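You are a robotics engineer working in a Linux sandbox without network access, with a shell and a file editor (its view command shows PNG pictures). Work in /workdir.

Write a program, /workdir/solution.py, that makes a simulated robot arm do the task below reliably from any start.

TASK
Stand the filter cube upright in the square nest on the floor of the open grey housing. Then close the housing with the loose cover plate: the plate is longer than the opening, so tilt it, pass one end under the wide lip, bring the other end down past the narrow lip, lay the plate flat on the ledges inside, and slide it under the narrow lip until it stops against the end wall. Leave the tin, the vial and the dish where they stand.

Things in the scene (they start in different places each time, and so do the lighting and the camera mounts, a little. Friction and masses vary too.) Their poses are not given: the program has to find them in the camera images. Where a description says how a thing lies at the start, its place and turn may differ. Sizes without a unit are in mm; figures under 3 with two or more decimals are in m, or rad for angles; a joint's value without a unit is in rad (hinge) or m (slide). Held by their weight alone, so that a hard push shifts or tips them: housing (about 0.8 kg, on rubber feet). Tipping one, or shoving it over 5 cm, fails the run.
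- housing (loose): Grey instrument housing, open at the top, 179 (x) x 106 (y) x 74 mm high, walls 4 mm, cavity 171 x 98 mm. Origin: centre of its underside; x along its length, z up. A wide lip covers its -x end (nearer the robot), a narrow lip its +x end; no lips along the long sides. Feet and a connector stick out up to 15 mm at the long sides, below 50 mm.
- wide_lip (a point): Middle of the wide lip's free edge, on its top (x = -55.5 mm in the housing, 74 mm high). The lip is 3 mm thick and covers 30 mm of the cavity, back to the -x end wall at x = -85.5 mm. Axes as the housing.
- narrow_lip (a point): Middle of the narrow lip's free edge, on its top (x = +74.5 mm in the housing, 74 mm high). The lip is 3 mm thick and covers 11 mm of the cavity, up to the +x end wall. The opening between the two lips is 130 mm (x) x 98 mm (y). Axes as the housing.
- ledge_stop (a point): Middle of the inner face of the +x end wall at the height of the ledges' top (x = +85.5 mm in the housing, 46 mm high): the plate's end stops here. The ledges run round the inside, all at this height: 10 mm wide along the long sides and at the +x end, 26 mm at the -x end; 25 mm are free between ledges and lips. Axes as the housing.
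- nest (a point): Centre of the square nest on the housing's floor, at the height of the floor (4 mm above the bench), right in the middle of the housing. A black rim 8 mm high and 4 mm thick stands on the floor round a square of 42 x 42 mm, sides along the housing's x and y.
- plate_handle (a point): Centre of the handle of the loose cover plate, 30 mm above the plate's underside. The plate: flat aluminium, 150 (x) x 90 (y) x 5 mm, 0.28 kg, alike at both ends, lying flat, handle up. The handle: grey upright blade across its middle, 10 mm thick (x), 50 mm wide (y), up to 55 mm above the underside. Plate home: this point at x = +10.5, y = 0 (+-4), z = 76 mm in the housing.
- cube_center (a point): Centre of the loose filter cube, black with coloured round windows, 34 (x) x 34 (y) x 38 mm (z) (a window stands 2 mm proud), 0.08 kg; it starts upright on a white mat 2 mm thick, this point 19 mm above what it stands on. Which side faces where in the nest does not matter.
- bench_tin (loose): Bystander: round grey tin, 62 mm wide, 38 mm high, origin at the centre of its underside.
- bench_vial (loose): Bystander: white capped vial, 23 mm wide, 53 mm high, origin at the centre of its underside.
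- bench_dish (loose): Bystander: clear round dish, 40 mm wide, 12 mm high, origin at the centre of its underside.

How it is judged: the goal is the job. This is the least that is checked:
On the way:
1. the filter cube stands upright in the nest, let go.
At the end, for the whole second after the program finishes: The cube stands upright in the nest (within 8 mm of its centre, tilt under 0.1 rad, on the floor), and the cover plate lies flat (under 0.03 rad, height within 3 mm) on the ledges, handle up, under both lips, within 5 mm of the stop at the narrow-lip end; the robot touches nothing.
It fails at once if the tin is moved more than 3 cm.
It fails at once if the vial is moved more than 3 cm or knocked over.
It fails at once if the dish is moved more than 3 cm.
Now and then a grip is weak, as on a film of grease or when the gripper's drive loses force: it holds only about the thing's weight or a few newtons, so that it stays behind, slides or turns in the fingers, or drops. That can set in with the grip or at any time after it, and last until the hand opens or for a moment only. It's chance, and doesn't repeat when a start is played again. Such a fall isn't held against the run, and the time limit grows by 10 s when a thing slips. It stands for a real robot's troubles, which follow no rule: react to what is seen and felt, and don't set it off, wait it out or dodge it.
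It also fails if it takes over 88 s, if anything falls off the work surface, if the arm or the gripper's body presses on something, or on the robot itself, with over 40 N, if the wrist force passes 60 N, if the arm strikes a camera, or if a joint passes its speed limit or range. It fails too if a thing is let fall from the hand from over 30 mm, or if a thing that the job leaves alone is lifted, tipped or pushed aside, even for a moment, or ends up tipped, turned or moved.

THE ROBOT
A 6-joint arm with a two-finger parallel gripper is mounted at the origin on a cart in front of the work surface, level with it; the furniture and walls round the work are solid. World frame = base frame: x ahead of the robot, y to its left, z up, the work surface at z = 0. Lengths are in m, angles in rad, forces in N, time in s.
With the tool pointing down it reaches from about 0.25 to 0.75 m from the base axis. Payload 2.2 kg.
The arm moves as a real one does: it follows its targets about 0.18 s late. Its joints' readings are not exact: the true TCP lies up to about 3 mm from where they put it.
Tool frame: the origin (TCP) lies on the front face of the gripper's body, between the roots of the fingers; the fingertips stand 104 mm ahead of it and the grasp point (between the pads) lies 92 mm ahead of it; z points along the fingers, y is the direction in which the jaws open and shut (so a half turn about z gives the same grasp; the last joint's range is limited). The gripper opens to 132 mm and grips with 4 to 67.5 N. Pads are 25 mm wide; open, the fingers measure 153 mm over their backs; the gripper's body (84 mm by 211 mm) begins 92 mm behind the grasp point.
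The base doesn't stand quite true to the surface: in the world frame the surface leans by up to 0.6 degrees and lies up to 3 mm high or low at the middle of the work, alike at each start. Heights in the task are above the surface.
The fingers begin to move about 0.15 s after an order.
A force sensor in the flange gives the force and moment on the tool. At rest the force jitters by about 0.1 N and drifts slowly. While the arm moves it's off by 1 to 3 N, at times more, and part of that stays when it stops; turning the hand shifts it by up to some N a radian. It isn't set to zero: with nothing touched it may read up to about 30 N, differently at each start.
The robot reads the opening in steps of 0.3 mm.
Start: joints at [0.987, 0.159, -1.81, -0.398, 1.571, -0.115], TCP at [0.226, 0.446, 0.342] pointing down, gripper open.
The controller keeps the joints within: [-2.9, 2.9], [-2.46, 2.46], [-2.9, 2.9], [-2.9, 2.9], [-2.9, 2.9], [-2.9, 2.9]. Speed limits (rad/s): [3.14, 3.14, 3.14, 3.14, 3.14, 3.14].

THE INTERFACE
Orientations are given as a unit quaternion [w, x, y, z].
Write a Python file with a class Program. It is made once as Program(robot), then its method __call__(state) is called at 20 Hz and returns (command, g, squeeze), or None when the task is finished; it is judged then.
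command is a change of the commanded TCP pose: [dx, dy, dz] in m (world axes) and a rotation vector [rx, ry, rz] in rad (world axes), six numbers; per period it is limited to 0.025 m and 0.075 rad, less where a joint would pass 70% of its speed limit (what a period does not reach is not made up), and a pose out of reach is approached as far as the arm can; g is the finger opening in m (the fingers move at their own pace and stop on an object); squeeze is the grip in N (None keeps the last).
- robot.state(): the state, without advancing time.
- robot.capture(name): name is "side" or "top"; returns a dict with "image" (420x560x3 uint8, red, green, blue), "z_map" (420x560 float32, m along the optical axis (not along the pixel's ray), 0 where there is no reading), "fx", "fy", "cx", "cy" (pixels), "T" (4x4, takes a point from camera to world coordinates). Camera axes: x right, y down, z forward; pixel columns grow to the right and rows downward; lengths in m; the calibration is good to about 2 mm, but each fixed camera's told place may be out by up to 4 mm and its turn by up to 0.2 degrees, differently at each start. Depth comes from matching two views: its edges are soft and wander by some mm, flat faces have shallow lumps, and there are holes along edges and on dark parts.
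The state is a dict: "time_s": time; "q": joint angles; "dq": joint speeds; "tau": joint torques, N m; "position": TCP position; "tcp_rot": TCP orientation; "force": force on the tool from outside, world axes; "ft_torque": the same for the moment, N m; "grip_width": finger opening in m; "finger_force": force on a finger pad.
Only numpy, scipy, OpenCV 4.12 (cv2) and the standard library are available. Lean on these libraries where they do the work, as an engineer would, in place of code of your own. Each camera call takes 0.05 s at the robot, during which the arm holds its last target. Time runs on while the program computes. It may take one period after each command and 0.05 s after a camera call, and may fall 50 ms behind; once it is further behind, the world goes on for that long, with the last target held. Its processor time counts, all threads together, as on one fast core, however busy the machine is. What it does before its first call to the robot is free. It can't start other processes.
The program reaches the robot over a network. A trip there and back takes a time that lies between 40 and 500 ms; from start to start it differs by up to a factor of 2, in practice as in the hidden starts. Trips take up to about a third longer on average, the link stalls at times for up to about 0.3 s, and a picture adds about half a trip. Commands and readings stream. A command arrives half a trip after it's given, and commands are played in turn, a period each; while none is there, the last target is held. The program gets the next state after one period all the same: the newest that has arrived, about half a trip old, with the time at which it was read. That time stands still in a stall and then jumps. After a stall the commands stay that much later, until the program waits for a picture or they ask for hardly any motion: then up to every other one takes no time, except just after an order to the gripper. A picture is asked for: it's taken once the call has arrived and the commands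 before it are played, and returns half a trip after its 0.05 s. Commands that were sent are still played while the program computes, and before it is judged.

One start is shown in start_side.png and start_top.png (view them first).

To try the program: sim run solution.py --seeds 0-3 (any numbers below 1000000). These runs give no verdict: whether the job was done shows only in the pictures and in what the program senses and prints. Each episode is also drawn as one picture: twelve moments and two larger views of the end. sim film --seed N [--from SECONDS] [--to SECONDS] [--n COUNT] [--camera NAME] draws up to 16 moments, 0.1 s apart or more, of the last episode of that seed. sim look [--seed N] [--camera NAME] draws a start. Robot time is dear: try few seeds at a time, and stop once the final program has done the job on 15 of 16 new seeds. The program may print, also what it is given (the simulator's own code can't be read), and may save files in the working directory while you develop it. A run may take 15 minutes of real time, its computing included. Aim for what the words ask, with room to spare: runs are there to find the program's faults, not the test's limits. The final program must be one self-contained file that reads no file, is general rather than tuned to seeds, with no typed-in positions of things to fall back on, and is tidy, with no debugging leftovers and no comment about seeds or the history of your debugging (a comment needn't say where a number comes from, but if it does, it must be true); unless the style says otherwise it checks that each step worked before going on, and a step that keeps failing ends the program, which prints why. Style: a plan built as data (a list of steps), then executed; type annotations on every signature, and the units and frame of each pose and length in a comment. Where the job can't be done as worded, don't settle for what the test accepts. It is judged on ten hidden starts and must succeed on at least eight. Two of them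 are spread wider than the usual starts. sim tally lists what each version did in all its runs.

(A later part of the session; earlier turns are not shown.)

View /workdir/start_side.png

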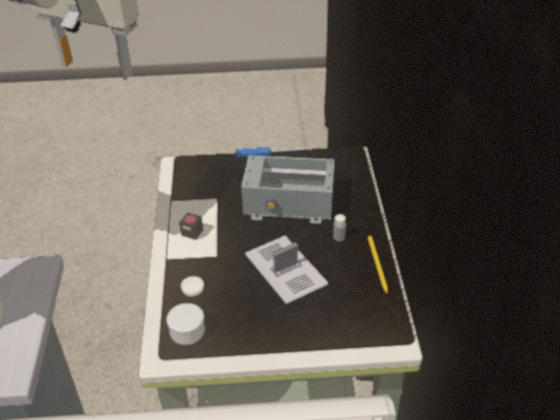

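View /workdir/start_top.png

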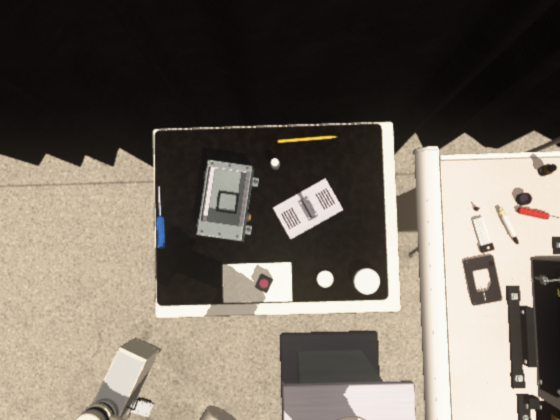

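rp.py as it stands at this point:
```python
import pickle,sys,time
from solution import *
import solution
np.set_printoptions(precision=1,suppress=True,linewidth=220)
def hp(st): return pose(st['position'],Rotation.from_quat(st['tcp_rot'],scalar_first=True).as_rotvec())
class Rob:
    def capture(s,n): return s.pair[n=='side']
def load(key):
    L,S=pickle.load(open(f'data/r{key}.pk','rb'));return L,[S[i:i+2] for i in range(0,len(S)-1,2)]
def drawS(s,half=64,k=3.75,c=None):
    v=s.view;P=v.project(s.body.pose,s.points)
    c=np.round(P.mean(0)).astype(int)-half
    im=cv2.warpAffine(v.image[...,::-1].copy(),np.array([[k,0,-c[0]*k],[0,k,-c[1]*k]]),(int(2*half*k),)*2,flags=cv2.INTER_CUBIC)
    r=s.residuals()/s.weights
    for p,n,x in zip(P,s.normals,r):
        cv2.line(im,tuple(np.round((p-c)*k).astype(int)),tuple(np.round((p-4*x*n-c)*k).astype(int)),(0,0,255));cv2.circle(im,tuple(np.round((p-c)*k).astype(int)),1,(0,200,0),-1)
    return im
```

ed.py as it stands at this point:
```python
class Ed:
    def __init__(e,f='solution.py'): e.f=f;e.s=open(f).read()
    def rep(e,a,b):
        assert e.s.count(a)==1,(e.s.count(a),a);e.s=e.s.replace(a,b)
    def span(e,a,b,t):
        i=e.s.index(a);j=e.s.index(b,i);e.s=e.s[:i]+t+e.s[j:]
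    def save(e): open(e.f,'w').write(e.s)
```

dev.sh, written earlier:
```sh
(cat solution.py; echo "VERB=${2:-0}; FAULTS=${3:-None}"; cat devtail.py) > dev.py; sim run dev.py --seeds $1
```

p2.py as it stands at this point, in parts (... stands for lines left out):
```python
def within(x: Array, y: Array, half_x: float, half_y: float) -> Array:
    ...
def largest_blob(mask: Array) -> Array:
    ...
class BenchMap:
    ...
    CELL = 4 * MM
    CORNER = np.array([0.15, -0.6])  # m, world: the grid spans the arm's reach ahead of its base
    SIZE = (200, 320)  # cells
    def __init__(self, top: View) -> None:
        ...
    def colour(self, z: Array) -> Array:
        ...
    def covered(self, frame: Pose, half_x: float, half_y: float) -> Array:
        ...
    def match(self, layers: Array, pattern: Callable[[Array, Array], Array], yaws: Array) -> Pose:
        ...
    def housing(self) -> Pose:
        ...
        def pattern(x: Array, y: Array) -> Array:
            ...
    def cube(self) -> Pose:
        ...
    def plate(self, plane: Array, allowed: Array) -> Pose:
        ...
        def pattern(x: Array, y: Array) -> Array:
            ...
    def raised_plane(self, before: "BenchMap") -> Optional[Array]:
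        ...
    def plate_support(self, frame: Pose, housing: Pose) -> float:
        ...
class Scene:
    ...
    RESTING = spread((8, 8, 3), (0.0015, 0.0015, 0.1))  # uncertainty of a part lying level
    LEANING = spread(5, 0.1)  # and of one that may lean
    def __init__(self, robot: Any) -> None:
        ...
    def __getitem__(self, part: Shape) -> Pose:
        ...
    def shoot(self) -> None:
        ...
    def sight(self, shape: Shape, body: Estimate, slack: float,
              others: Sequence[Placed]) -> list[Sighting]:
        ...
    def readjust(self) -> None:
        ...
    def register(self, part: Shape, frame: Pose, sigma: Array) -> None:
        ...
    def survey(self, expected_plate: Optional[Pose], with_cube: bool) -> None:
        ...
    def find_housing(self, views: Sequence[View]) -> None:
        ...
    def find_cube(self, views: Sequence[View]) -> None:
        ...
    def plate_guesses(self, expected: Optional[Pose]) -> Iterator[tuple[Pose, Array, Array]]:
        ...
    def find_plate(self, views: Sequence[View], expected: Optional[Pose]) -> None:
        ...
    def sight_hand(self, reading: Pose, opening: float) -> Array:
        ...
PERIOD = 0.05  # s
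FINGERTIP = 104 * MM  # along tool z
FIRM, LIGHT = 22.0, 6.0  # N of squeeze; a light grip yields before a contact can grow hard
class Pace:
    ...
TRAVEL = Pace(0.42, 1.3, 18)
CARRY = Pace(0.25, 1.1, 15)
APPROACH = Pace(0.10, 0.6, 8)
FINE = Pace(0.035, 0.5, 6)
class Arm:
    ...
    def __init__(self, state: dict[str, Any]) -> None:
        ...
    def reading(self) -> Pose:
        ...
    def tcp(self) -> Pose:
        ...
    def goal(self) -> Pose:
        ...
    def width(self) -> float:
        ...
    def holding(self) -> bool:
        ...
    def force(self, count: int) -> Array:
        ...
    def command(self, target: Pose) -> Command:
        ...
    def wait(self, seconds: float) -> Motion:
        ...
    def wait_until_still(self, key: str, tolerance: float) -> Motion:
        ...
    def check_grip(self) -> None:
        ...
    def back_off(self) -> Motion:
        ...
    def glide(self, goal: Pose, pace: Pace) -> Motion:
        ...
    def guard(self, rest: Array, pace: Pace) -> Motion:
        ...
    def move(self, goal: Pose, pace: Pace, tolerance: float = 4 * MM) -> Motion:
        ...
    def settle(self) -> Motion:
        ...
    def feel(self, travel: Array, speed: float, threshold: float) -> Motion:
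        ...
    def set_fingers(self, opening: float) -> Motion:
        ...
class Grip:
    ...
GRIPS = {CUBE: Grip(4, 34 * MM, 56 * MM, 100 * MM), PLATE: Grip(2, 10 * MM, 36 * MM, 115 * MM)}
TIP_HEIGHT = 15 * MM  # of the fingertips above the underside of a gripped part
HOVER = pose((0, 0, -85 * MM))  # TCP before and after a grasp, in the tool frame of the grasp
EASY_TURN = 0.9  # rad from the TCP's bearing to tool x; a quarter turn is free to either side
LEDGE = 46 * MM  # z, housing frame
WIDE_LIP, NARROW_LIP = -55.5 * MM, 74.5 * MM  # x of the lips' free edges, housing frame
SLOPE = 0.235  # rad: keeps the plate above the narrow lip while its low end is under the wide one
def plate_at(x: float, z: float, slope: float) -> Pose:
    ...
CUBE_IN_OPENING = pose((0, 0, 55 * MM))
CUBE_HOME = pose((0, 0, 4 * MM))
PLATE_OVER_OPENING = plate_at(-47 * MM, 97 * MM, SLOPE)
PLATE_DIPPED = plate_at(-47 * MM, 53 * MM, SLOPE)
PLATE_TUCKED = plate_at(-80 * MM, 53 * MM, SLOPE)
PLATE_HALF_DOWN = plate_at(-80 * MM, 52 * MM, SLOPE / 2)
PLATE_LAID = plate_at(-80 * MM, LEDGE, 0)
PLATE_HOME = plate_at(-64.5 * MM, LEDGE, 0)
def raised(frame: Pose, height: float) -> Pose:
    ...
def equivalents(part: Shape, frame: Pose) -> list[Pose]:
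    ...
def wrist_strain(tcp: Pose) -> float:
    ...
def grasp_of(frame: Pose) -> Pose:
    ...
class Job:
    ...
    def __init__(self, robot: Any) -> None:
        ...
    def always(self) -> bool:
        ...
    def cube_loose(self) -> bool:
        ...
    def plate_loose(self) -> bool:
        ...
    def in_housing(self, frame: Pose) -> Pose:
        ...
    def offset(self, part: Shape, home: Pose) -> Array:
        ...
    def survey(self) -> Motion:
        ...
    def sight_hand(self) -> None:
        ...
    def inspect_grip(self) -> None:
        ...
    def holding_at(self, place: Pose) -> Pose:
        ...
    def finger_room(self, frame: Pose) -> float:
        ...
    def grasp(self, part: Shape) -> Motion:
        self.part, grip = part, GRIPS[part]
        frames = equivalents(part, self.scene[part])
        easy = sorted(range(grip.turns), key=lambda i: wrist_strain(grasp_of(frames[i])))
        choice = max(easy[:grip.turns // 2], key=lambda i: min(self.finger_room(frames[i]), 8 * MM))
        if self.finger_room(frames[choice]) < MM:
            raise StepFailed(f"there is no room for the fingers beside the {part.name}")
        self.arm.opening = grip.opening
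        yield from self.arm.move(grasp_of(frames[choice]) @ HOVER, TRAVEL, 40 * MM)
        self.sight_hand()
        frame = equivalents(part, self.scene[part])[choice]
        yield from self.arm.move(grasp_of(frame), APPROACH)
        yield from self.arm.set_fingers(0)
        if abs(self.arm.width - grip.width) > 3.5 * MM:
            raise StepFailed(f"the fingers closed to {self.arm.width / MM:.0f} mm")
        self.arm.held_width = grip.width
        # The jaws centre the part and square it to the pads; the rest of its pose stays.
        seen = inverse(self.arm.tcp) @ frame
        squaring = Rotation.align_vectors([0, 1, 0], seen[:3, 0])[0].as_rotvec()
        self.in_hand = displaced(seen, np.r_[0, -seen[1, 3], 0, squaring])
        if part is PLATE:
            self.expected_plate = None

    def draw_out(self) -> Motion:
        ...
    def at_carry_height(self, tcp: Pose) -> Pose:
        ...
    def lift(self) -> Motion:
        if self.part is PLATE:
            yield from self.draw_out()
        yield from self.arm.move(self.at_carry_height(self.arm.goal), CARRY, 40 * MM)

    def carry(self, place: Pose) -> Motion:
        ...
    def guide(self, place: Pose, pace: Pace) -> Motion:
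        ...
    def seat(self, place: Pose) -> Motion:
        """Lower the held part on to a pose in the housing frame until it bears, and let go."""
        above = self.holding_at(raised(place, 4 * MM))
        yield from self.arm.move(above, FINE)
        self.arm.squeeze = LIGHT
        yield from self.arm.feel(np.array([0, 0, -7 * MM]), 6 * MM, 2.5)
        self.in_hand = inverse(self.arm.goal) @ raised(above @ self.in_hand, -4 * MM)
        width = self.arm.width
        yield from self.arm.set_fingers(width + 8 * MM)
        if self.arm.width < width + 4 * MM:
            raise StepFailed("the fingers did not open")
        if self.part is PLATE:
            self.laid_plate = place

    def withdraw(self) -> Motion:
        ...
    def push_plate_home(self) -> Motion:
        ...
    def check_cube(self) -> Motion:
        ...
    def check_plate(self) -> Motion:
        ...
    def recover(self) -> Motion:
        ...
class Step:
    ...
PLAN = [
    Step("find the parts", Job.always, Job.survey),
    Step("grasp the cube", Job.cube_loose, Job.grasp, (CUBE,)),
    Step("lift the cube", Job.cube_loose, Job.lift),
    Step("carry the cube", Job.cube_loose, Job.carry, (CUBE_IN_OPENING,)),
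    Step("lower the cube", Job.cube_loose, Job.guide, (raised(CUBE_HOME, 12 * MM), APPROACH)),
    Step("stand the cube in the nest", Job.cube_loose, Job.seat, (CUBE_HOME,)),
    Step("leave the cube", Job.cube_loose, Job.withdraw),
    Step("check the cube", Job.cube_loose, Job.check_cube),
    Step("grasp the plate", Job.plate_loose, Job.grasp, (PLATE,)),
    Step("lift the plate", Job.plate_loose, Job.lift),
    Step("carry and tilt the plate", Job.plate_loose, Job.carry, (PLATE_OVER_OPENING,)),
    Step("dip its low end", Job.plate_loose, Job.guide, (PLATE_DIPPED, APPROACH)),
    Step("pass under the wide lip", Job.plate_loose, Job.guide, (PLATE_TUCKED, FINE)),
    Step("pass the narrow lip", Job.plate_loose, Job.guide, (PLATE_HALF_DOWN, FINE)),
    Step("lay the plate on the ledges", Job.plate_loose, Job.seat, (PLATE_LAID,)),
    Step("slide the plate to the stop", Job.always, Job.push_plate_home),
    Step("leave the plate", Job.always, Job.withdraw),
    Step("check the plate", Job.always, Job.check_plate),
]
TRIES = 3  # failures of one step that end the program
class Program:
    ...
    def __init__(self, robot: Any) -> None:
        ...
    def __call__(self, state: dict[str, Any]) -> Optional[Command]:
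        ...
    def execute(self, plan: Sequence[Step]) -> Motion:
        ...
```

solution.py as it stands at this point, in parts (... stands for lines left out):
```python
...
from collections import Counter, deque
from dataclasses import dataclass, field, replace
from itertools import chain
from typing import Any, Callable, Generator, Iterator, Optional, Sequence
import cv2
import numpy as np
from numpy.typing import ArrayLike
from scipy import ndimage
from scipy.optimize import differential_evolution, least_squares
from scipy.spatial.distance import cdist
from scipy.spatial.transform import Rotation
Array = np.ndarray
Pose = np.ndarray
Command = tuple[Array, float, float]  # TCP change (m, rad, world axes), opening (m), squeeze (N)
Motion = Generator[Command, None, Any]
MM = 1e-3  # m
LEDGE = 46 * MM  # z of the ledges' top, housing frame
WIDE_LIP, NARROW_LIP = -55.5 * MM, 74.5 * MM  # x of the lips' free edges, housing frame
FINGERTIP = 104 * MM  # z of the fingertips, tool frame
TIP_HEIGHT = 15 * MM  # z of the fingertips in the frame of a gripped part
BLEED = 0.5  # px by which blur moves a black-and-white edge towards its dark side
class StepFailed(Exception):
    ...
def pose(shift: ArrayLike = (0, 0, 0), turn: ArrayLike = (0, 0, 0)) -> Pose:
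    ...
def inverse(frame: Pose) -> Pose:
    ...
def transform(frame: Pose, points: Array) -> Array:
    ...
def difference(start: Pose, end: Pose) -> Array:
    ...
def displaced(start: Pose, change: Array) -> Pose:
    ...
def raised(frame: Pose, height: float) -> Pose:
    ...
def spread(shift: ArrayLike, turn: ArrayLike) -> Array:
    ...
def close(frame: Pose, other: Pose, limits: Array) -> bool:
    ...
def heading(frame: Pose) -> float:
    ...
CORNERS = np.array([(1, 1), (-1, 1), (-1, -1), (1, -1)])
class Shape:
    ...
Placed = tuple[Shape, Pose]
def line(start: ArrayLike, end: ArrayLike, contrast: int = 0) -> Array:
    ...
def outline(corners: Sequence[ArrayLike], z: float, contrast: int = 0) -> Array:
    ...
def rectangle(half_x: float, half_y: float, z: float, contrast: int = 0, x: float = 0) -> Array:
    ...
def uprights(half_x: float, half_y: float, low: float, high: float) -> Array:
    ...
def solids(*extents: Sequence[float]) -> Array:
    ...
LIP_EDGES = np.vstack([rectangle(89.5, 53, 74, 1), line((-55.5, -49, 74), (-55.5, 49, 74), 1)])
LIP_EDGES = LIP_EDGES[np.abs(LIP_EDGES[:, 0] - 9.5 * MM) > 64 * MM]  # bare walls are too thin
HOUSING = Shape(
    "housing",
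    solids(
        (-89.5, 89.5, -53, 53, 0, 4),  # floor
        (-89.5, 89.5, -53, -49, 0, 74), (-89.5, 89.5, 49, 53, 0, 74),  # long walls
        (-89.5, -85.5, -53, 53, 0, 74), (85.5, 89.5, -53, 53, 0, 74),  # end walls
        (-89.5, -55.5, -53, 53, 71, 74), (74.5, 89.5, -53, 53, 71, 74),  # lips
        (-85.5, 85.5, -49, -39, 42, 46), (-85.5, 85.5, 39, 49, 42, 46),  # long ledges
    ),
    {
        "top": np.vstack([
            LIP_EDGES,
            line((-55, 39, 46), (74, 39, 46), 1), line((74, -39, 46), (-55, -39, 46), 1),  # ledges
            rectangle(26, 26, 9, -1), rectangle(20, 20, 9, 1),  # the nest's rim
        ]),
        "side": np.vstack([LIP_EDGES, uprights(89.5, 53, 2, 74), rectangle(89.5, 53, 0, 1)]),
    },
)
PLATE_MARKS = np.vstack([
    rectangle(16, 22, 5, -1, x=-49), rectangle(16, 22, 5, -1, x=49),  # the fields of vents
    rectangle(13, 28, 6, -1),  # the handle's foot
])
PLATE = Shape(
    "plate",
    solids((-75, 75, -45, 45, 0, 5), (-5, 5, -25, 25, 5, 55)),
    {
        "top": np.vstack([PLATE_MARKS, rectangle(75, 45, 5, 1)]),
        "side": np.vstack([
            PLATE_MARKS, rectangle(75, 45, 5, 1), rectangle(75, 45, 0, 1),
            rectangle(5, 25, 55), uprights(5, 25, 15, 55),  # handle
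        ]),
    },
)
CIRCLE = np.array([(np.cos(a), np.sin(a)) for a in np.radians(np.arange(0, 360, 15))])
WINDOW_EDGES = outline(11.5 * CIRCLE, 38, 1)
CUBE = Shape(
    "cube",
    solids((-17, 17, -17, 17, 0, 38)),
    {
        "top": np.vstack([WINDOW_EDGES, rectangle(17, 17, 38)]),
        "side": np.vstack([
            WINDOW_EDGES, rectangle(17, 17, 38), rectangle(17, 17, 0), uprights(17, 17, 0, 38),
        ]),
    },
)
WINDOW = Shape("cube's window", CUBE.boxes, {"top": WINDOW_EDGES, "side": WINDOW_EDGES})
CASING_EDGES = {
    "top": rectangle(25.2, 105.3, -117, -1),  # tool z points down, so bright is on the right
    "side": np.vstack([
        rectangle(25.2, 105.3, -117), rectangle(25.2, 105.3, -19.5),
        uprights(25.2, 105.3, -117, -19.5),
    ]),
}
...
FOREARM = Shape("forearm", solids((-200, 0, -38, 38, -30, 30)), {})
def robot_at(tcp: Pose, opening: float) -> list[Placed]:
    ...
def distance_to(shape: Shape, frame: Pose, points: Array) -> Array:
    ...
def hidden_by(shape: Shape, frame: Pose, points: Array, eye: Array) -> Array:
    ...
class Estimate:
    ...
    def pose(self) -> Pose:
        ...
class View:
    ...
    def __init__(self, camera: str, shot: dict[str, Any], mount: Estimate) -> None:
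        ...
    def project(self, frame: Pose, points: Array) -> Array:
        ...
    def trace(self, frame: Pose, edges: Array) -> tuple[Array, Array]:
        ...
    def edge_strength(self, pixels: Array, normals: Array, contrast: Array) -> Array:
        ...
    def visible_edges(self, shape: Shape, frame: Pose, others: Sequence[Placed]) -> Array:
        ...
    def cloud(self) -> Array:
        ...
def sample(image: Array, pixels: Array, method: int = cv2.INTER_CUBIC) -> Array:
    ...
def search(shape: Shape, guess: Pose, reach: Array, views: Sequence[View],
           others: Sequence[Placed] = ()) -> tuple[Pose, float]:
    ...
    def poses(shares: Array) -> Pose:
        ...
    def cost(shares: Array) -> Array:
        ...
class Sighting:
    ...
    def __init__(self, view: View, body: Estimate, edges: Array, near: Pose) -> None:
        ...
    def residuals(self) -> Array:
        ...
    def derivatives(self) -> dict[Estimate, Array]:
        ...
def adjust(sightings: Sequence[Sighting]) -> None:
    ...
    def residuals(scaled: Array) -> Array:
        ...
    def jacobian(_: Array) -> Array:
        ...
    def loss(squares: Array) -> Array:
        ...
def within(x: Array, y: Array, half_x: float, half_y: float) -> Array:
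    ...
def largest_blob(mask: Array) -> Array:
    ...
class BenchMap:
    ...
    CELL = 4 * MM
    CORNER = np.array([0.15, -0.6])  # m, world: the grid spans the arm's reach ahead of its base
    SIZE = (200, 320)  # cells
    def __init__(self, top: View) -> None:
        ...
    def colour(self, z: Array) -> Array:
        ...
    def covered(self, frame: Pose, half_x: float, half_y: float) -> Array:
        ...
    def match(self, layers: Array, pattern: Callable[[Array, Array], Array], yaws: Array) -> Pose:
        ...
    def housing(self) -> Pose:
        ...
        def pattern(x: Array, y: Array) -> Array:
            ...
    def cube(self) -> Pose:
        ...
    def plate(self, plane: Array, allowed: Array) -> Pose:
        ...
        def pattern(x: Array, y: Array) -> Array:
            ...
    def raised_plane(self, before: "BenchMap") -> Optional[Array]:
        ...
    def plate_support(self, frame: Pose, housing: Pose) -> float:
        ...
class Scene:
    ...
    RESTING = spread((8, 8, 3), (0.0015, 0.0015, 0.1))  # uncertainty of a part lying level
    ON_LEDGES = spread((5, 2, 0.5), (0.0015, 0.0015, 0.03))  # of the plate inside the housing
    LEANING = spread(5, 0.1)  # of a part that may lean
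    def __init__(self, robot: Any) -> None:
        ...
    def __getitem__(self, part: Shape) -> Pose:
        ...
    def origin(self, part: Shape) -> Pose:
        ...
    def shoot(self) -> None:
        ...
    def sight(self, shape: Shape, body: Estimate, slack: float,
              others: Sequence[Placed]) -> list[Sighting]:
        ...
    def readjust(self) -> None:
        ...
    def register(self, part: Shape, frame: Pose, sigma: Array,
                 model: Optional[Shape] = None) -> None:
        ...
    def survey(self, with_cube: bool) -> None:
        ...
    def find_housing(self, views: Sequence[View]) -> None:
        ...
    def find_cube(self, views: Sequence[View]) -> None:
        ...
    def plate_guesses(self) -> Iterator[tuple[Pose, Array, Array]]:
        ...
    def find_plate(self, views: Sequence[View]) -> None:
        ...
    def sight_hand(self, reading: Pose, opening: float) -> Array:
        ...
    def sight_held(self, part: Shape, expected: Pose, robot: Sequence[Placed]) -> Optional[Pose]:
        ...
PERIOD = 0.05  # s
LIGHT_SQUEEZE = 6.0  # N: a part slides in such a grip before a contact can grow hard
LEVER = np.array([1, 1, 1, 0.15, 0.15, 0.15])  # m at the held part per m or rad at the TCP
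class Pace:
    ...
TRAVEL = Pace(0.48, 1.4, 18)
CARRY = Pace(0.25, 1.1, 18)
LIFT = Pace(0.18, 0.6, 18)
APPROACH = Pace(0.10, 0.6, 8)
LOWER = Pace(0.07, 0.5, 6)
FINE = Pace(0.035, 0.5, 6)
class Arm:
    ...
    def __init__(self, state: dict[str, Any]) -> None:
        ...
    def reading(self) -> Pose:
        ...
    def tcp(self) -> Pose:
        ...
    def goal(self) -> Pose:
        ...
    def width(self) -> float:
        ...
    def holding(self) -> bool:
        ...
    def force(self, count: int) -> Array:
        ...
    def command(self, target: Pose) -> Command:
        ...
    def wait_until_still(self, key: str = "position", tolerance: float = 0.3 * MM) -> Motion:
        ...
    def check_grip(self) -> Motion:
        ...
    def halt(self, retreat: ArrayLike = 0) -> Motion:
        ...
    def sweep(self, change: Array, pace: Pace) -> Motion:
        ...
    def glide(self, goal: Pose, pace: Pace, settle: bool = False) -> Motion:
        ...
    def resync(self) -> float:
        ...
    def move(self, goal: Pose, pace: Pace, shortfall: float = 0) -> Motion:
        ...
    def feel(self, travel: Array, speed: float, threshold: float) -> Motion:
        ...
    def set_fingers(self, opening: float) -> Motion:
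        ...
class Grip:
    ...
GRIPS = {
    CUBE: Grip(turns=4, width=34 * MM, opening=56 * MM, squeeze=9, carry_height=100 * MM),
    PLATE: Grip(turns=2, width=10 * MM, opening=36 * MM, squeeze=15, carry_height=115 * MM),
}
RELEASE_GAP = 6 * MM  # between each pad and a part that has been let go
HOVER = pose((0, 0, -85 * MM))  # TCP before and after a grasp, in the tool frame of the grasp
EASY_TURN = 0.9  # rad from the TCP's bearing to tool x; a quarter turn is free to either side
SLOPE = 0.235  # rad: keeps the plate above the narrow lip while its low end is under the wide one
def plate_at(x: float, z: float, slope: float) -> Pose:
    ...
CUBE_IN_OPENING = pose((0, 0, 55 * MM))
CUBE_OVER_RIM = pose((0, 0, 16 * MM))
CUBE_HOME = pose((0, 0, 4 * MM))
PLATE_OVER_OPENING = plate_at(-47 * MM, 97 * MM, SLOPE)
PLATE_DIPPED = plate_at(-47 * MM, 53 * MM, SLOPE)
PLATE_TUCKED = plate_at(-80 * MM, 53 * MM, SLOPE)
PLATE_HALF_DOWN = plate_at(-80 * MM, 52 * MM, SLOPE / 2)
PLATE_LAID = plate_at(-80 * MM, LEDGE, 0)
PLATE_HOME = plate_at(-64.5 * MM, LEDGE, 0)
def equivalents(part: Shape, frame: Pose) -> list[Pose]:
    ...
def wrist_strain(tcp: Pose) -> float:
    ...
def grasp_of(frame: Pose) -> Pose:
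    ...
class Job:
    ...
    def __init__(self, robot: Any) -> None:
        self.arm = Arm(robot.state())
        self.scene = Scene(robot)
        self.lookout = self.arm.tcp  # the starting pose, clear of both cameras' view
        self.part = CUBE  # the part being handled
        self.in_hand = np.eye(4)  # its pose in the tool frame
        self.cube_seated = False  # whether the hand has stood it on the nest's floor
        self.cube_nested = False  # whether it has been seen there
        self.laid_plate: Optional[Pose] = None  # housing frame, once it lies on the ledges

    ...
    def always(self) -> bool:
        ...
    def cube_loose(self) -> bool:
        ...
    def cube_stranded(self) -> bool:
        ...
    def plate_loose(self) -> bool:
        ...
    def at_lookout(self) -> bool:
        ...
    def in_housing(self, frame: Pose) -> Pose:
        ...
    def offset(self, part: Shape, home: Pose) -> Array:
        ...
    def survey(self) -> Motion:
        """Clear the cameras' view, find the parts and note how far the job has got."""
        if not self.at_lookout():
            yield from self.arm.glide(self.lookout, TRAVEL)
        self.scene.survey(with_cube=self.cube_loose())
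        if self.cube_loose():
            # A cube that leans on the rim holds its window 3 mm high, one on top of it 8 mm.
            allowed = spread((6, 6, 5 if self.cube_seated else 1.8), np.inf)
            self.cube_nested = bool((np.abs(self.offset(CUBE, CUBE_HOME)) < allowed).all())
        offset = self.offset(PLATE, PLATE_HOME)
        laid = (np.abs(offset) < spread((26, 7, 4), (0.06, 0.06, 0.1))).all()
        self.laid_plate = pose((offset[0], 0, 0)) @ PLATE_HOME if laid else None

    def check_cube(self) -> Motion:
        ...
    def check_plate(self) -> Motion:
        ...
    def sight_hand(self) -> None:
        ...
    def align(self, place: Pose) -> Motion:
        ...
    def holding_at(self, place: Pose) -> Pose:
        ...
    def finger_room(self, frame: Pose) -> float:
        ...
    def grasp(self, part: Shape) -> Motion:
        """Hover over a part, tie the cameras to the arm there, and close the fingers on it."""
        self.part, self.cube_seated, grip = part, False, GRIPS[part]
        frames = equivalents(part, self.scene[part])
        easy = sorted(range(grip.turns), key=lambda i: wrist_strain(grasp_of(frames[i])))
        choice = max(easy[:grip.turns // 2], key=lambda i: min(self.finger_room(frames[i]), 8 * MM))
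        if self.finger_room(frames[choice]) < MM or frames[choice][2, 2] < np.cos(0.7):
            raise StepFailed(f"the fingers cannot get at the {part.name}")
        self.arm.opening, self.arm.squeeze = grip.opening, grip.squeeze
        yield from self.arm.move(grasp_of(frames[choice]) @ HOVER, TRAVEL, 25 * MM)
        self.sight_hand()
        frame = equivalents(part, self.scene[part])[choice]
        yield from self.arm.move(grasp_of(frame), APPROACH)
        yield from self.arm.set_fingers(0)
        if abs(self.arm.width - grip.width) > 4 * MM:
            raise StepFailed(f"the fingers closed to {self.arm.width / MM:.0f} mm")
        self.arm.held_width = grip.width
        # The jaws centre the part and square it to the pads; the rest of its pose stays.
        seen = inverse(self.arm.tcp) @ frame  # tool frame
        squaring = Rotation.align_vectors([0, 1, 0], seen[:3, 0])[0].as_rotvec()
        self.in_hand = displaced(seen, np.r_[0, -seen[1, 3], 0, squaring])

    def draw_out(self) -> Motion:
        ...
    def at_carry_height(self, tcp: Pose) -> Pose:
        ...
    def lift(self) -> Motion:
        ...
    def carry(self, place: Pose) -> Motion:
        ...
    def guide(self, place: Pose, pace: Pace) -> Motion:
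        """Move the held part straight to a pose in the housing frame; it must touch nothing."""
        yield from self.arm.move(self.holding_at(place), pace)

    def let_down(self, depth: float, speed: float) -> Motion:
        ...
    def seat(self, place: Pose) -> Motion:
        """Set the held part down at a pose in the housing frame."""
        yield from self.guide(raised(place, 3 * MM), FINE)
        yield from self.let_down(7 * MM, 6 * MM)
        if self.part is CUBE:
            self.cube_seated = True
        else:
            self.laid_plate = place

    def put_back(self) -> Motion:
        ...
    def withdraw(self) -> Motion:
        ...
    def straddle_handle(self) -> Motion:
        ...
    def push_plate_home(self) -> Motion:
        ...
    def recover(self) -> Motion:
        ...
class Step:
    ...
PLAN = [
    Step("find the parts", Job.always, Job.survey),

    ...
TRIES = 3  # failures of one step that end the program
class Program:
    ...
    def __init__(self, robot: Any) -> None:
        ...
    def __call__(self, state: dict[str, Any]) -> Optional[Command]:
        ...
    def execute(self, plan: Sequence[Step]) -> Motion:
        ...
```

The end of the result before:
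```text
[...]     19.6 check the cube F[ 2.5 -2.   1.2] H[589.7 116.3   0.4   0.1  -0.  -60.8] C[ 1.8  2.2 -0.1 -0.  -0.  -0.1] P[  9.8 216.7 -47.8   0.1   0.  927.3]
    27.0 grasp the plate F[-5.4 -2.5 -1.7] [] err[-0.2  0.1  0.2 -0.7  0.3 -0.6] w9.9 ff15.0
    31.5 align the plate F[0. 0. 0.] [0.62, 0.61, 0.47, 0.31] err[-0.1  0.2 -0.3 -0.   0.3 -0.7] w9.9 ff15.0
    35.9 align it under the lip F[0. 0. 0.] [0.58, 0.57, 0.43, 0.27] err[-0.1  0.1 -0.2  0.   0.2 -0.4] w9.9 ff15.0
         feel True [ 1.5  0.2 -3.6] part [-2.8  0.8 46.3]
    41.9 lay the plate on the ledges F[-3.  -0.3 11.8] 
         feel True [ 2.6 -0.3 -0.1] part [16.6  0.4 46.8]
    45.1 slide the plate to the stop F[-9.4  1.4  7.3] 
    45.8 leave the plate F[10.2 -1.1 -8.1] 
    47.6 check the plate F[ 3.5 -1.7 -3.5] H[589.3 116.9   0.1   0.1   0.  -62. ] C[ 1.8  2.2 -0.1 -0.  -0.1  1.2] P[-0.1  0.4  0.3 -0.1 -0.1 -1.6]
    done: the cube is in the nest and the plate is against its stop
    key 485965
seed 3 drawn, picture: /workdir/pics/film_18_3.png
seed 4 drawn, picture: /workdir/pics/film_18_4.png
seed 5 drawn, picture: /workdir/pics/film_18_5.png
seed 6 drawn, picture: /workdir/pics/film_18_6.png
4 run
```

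```bash
cd /workdir; cat > t10.py <<'E'
from rp import *
L,P=load('old501749');A=[]
Q=[p for p in P if p[0]['step'].startswith('check')]
for k in (503531,485965): Q+=[p for p in load(k)[1] if p[0]['step']=='check the cube']
C=[(.55,.325)]*3+[(.579,.083),(.59,.116)]
for p,c in zip(Q,C):
    T=[]
    for s in p:
        x=np.linalg.inv(s['T'])@np.r_[c,.04,1];u=x[0]/x[2]*s['fx']+s['cx'];v=x[1]/x[2]*s['fy']+s['cy']
        T.append(cv2.resize(cv2.getRectSubPix(s['image'],(40,40),(round(u)+.5,round(v)+.5))[...,::-1],(320,320),interpolation=cv2.INTER_CUBIC))
    A.append(np.vstack(T))
cv2.imwrite('v.png',np.hstack(A))
for k in (503531,501734):
  L,P=load(k);last=None
  for l,n in zip(L,L[1:]):
    if l['step']!=n['step'] or l['step'].startswith('stand') and round(l['time_s']*20)%8==0:
        t=pose((0,0,.119));print(l['step'],difference(l['target']@t,hp(l)@t)*1e3)
E
python3 t10.py
```

View /workdir/v.png

```text
 [0. 0. 0. 0. 0. 0.]
grasp the cube [ 0.1  0.2  0.9  1.5  1.5 -0.5]
lift the cube [-0.   0.2  0.8  1.4  1.9 -0.5]
carry the cube [ 0.5  0.6  1.3  2.  -1.4  0.1]
lower the cube [ 0.5 -0.6  1.1  2.3 -1.2 -1.8]
stand the cube in the nest [ 0.5  0.2  9.3  2.4 -1.5 -0.9]
stand the cube in the nest [ 0.1  0.6  0.9  2.3 -0.2 -0.2]
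stand the cube in the nest [ 0.3  0.6  2.1  2.3 -0.8 -0.2]
stand the cube in the nest [ 0.3  0.6  2.4  2.3 -0.8 -0.2]
stand the cube in the nest [ 0.5  0.6  3.2  2.3 -1.1 -0.2]
stand the cube in the nest [ 0.2  0.6  3.1  2.3 -0.8 -0.2]
stand the cube in the nest [ 1.1  0.1 -0.2  0.2 -3.7 -0.1]
stand the cube in the nest [-0.2  0.4 -1.2  1.3  0.7 -0. ]
stand the cube in the nest [-0.7  0.4 -1.5  1.5  2.4 -0.1]
leave the cube [ -1.7   0.8 -37.6   1.8   3.8   0. ]
check the cube [ 36.2 -38.8 -13.    4.5   0.8  28. ]
grasp the plate [ 0.7 -0.1  1.   1.  -2.2 -1.1]
lift the plate [ 0.1  0.7  0.7  0.9 -1.6  0.5]
carry and tilt the plate [ 0.3  0.4  1.   2.  -0.8  0.4]
dip its low end [ 0.3  0.4  1.   2.1 -0.9  0.6]
pass under the wide lip [ 0.3  0.4  0.9  2.  -0.7  0.5]
pass the narrow lip [ 0.2  0.4  1.   2.1 -0.8  0.2]
lay the plate on the ledges [-0.7  0.6 -1.3  2.   2.6 -0. ]
slide the plate to the stop [ 6.1 -1.2 -0.1  0.1  1.1  0.5]
leave the plate [ -1.5  -0.9 -40.6   1.3   4.1  -1. ]
 [0. 0. 0. 0. 0. 0.]
grasp the cube [ 0.1  0.6  0.9  2.5 -0.   0.2]
lift the cube [0.  0.5 0.8 2.3 0.2 0.1]
carry the cube [ 0.4  0.6  1.3  2.4 -0.9 -0. ]
lower the cube [ 0.3  0.5  1.1  2.6 -0.5 -0.1]
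stand the cube in the nest [ 0.3  0.5  2.5  2.6 -0.5 -0.1]
stand the cube in the nest [ 0.3  0.5  7.2  2.6 -0.5 -0.6]
stand the cube in the nest [ 0.1  0.4  0.9  2.4  0.1 -0.5]
stand the cube in the nest [-0.2  1.1  2.4  2.4 -0.1  0.6]
stand the cube in the nest [ 0.   1.2  4.1  2.6 -0.5  0.6]
stand the cube in the nest [-0.3  1.1  3.7  2.3  0.3  0.6]
stand the cube in the nest [ 0.4  0.1 -0.   0.5 -1.1 -0. ]
stand the cube in the nest [ 0.8  0.3 -0.4  1.  -2.8  0. ]
stand the cube in the nest [-0.5  0.2 -1.1  0.7  1.7 -0. ]
leave the cube [ -1.3   0.4 -40.2   0.8   3.1   0.5]
check the cube [ 56.4 -22.4 -18.4   7.4  -1.4  77.1]
grasp the plate [ 0.3  0.3  1.   2.1 -0.8 -0.3]
lift the plate [ 0.2  0.2  0.7  2.1 -0.2 -0.3]
carry and tilt the plate [ 0.2  0.1  0.9  2.1 -0.1  0.1]
dip its low end [ 0.3  0.6  1.2  2.2 -0.8  0.6]
pass under the wide lip [ 0.3  0.5  1.   2.1 -0.3  0.5]
pass the narrow lip [ 0.1  0.4  0.9  2.1 -0.2  0.2]
lay the plate on the ledges [-0.7  0.3 -0.9  1.4  1.9  0.5]
slide the plate to the stop [ 6.2  0.4 -0.1 -0.2  1.1 -0. ]
leave the plate [ -0.6  -1.7 -41.7  -0.    3.6  -1.6]
```

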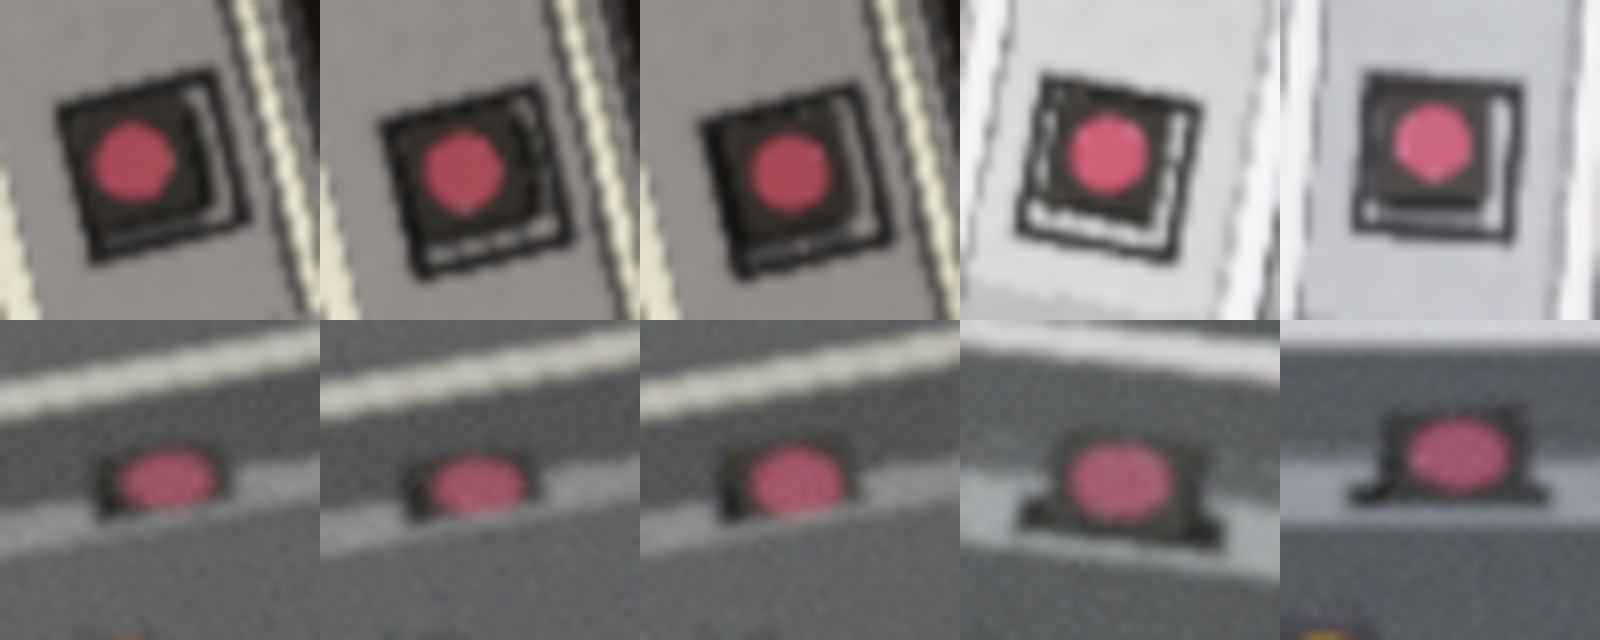

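```bash
cd /workdir; python3 - <<'E'
from ed import Ed
e=Ed()
e.rep("5 if self.cube_seated else 1.8","2")
e.rep("        self.cube_seated = False  # whether the hand has stood it on the nest's floor\n        self.cube_nested = False  # whether it has been seen there\n","        self.cube_nested = False  # whether it has been seen upright in the nest\n")
e.rep("self.part, self.cube_seated, grip = part, False, GRIPS[part]","self.part, grip = part, GRIPS[part]")
e.rep("        if self.part is CUBE:\n            self.cube_seated = True\n        else:\n","        if self.part is PLATE:\n")
e.rep("        yield from self.arm.move(self.holding_at(place), pace)\n","""        # Joint friction leaves the arm beside its target much alike from one stop to the next.
        aside = difference(self.arm.target, self.arm.reading) * (1, 1, 0, 1, 1, 0)  # m, rad, world
        yield from self.arm.move(displaced(self.holding_at(place), -aside), pace)
""")
e.save()
E
bash dev.sh 0-2 0 "{499497:('carry the cube',24,6,1),501749:('pass under the wide lip',14,3,1),486248:('carry and tilt the plate',26,6,1)}"
```

```text
seed 0: ran (19.99 s, 1.46 s of it while the program computed)
  peaks (forces smoothed over 0.04 s; joint_speed as a share of its limit): {'wrist_N': 2.15, 'joint_speed': 0.36}
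  printed:
    0.0 find the parts F[0. 0. 0.] H[ 544.2   26.    -0.4   -0.     0.1 -242.9] C[-160.6  139.1   -3.     0.    -0.1  306.4] P[ 15.7 283.3 -46.7   0.1  -0.  928.2]
    6.8 grasp the cube F[ 4.9 -4.6  0.4] [] err[-0.2 -0.   0.1 -0.2  0.  -0.7] w34.2 ff8.9
    FAULT carry the cube 24 9.9
    11.2 carry the cube F[-5.5  4.4  0.9] 
    'carry the cube' failed: the part slipped out of the fingers
    15.4 find the parts F[0.6 1.7 2.7] H[ 541.5   25.5    0.2   -0.     0.1 -243. ] C[-160.7  139.1   -3.     0.    -0.1  305.7] P[ 16.1 282.6 -46.2  -0.   -0.1 929.2]
    'find the parts' failed: the cube's top window is not in view
    15.4 find the parts F[0. 0. 0.] H[ 541.5   25.5    0.2   -0.     0.1 -243. ] C[-160.7  139.1   -3.     0.    -0.1  305.7] P[ 15.9 282.5 -46.2  -0.   -0.1 928.1]
    'find the parts' failed: the cube's top window is not in view
    15.4 find the parts F[0. 0. 0.] H[ 541.5   25.5    0.2   -0.     0.1 -243. ] C[-160.7  139.1   -3.     0.    -0.1  305.7] P[ 16.1 282.6 -46.2  -0.   -0.1 931.6]
    'find the parts' failed: the cube's top window is not in view
    giving up: 'find the parts' failed 3 times
    key 499497
seed 1: ran (53.53 s, 1.23 s of it while the program computed)
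  peaks (forces smoothed over 0.04 s; joint_speed as a share of its limit): {'wrist_N': 11.24, 'joint_speed': 0.41}
  printed:
    0.0 find the parts F[0. 0. 0.] H[550.5 326.4  -1.4   0.1  -0.  224.6] C[-165.7 -110.2   -2.3   -0.1    0.    16.6] P[ -36.6 -253.5  -45.5   -0.1    0.2 -495.5]
    7.0 grasp the cube F[-3.8 -1.3  0.5] [] err[-0.  -0.   0.  -0.1 -0.  -1. ] w34.7 ff8.8
    13.7 carry the cube F[5.5 3.7 0.4] 
    13.7 align the cube F[0. 0. 0.] [0.52, 0.51, 0.2] err[-0.2 -0.  -0.1  0.  -0.1 -0.2] w34.7 ff8.8
         feel True [ 0.5  0.3 -4.7] part [0.5 0.6 3.1]
    19.2 stand the cube in the nest F[-1.3 -1.1  9.4] 
    21.5 check the cube F[-1.8 -2.6 -2.4] H[549.9 325.9  -0.8   0.1   0.  223.8] C[   1.8    0.3   -0.1   -0.     0.  -455.2] P[ -36.6 -253.3  -45.4   -0.1    0.2 -495.3]
    29.0 grasp the plate F[-4.5 -0.4  7. ] [] err[ 0.3  0.1 -0.1 -0.1  0.4 -0.6] w9.9 ff14.8
    33.5 align the plate F[0. 0. 0.] [0.46, 0.47, 0.45, 0.31] err[-0.5 -0.1  0.1  0.2 -0.3 -0.1] w9.9 ff15.0
    FAULT pass under the wide lip 14 36.7083
    38.2 pass under the wide lip F[ 6.7  2.8 -4. ] 
    the plate has shifted in the fingers; allowing for it
    40.6 align it under the lip F[-1.3 -0.7 -5.3] [0.32, 0.53, 0.53, 0.44] err[-0.4 -0.1 -0.1  0.1 -0.3 -0. ] w9.9 ff15.0
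         feel True [ 0.8  0.4 -4.6] part [-3.7  0.3 45.3]
    46.3 lay the plate on the ledges F[-1.1 -1.1  9.6] 
         feel True [ 0.8  0.4 -0.1] part [16.1  0.4 46.8]
    48.9 slide the plate to the stop F[-8.5 -2.1  6.8] 
    49.7 leave the plate F[ 8.5  2.8 -7.1] 
    51.1 check the plate F[4.5 0.4 2.8] H[549.7 325.5  -0.1   0.    0.  223.7] C[   1.7    0.3   -0.1    0.    -0.  -455.1] P[ 0.8  0.6 -0.8 -0.1 -0.  -0.3]
    done: the cube is in the nest and the plate is against its stop
    key 501749
seed 2: ran (61.99 s, 1.63 s of it while the program computed)
  peaks (forces smoothed over 0.04 s; joint_speed as a share of its limit): {'wrist_N': 10.52, 'joint_speed': 0.35}
  printed:
    0.0 find the parts F[0. 0. 0.] H[ 589.4  103.     0.4   -0.    -0.2 -201.7] C[-210.5   75.2   -3.5   -0.     0.2 -746.7] P[-40.9 180.4 -47.1   0.2   0.  150.9]
    6.3 grasp the cube F[-2.8 -0.3  0.1] [] err[-0.2 -0.   0.1 -0.2 -0.2 -0.5] w35.0 ff8.7
    12.1 align the cube F[0. 0. 0.] [0.54, 0.54, 0.35] err[ 0.1  0.  -0.3 -0.1  0.3 -0.6] w35.0 ff8.7
         feel True [ 0.4  0.  -3.9] part [0.6 0.  4. ]
    17.1 stand the cube in the nest F[-2.6 -0.3 10.8] 
    19.7 check the cube F[ 2.1  2.  -1.7] H[ 586.4  102.9    0.4   -0.    -0.1 -202.4] C[ 2.2 -0.7  0.4  0.  -0.  53.3] P[-41.  180.3 -47.2   0.2  -0.  150. ]
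    26.6 grasp the plate F[ 2.9 -0.4 -2.6] [] err[-0.2  0.1 -0.2 -0.2  0.2 -0.6] w9.9 ff15.0
    FAULT carry and tilt the plate 26 29.8417
    30.6 carry and tilt the plate F[-0.6  0.2  4.4] 
    'carry and tilt the plate' failed: the part slipped out of the fingers
    34.6 find the parts F[ 3.8 -2.   0.9] H[ 586.6  102.9    0.2   -0.    -0.4 -206.8] C[ 1.7 -0.6  0.3 -0.   0.3 57.7] P[  20.8   -0.9   17.1   -2.2 -238.7    5.8]
    41.5 grasp the plate F[ 4.4 -2.5 -1.7] [] err[-0.1  0.4 -0.  -0.4 -0.2  0. ] w9.9 ff15.0
    44.0 align the plate F[0. 0. 0.] [0.59, 0.59, 0.39, 0.24] err[ 0.2 -0.4 -0.4  0.4  0.2 -0.4] w9.9 ff15.0
    48.4 align it under the lip F[0. 0. 0.] [0.61, 0.62, 0.39, 0.24] err[-0.2  0.1  0.1  0.   0.1 -0.3] w9.9 ff15.0
         feel True [ 1.3  0.1 -4.3] part [-3.4  0.5 45.6]
    54.6 lay the plate on the ledges F[-2.7  0.2 11. ] 
         feel True [ 1.4 -0.3 -0.2] part [16.2  0.1 46.7]
    57.3 slide the plate to the stop F[-9.5  2.2  6.2] 
    58.0 leave the plate F[ 8.6 -3.8 -7.1] 
    59.8 check the plate F[-2.3 -2.1 -1.3] H[ 586.6  103.1   -0.1   -0.    -0.4 -207.3] C[ 1.7 -0.6  0.3 -0.   0.3 58.2] P[-0.3  0.4  0.1 -0.  -0.   3.1]
    done: the cube is in the nest and the plate is against its stop
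    key 486248
seed 0 drawn, picture: /workdir/pics/film_21_0.png
seed 1 drawn, picture: /workdir/pics/film_21_1.png
seed 2 drawn, picture: /workdir/pics/film_21_2.png
3 run
```

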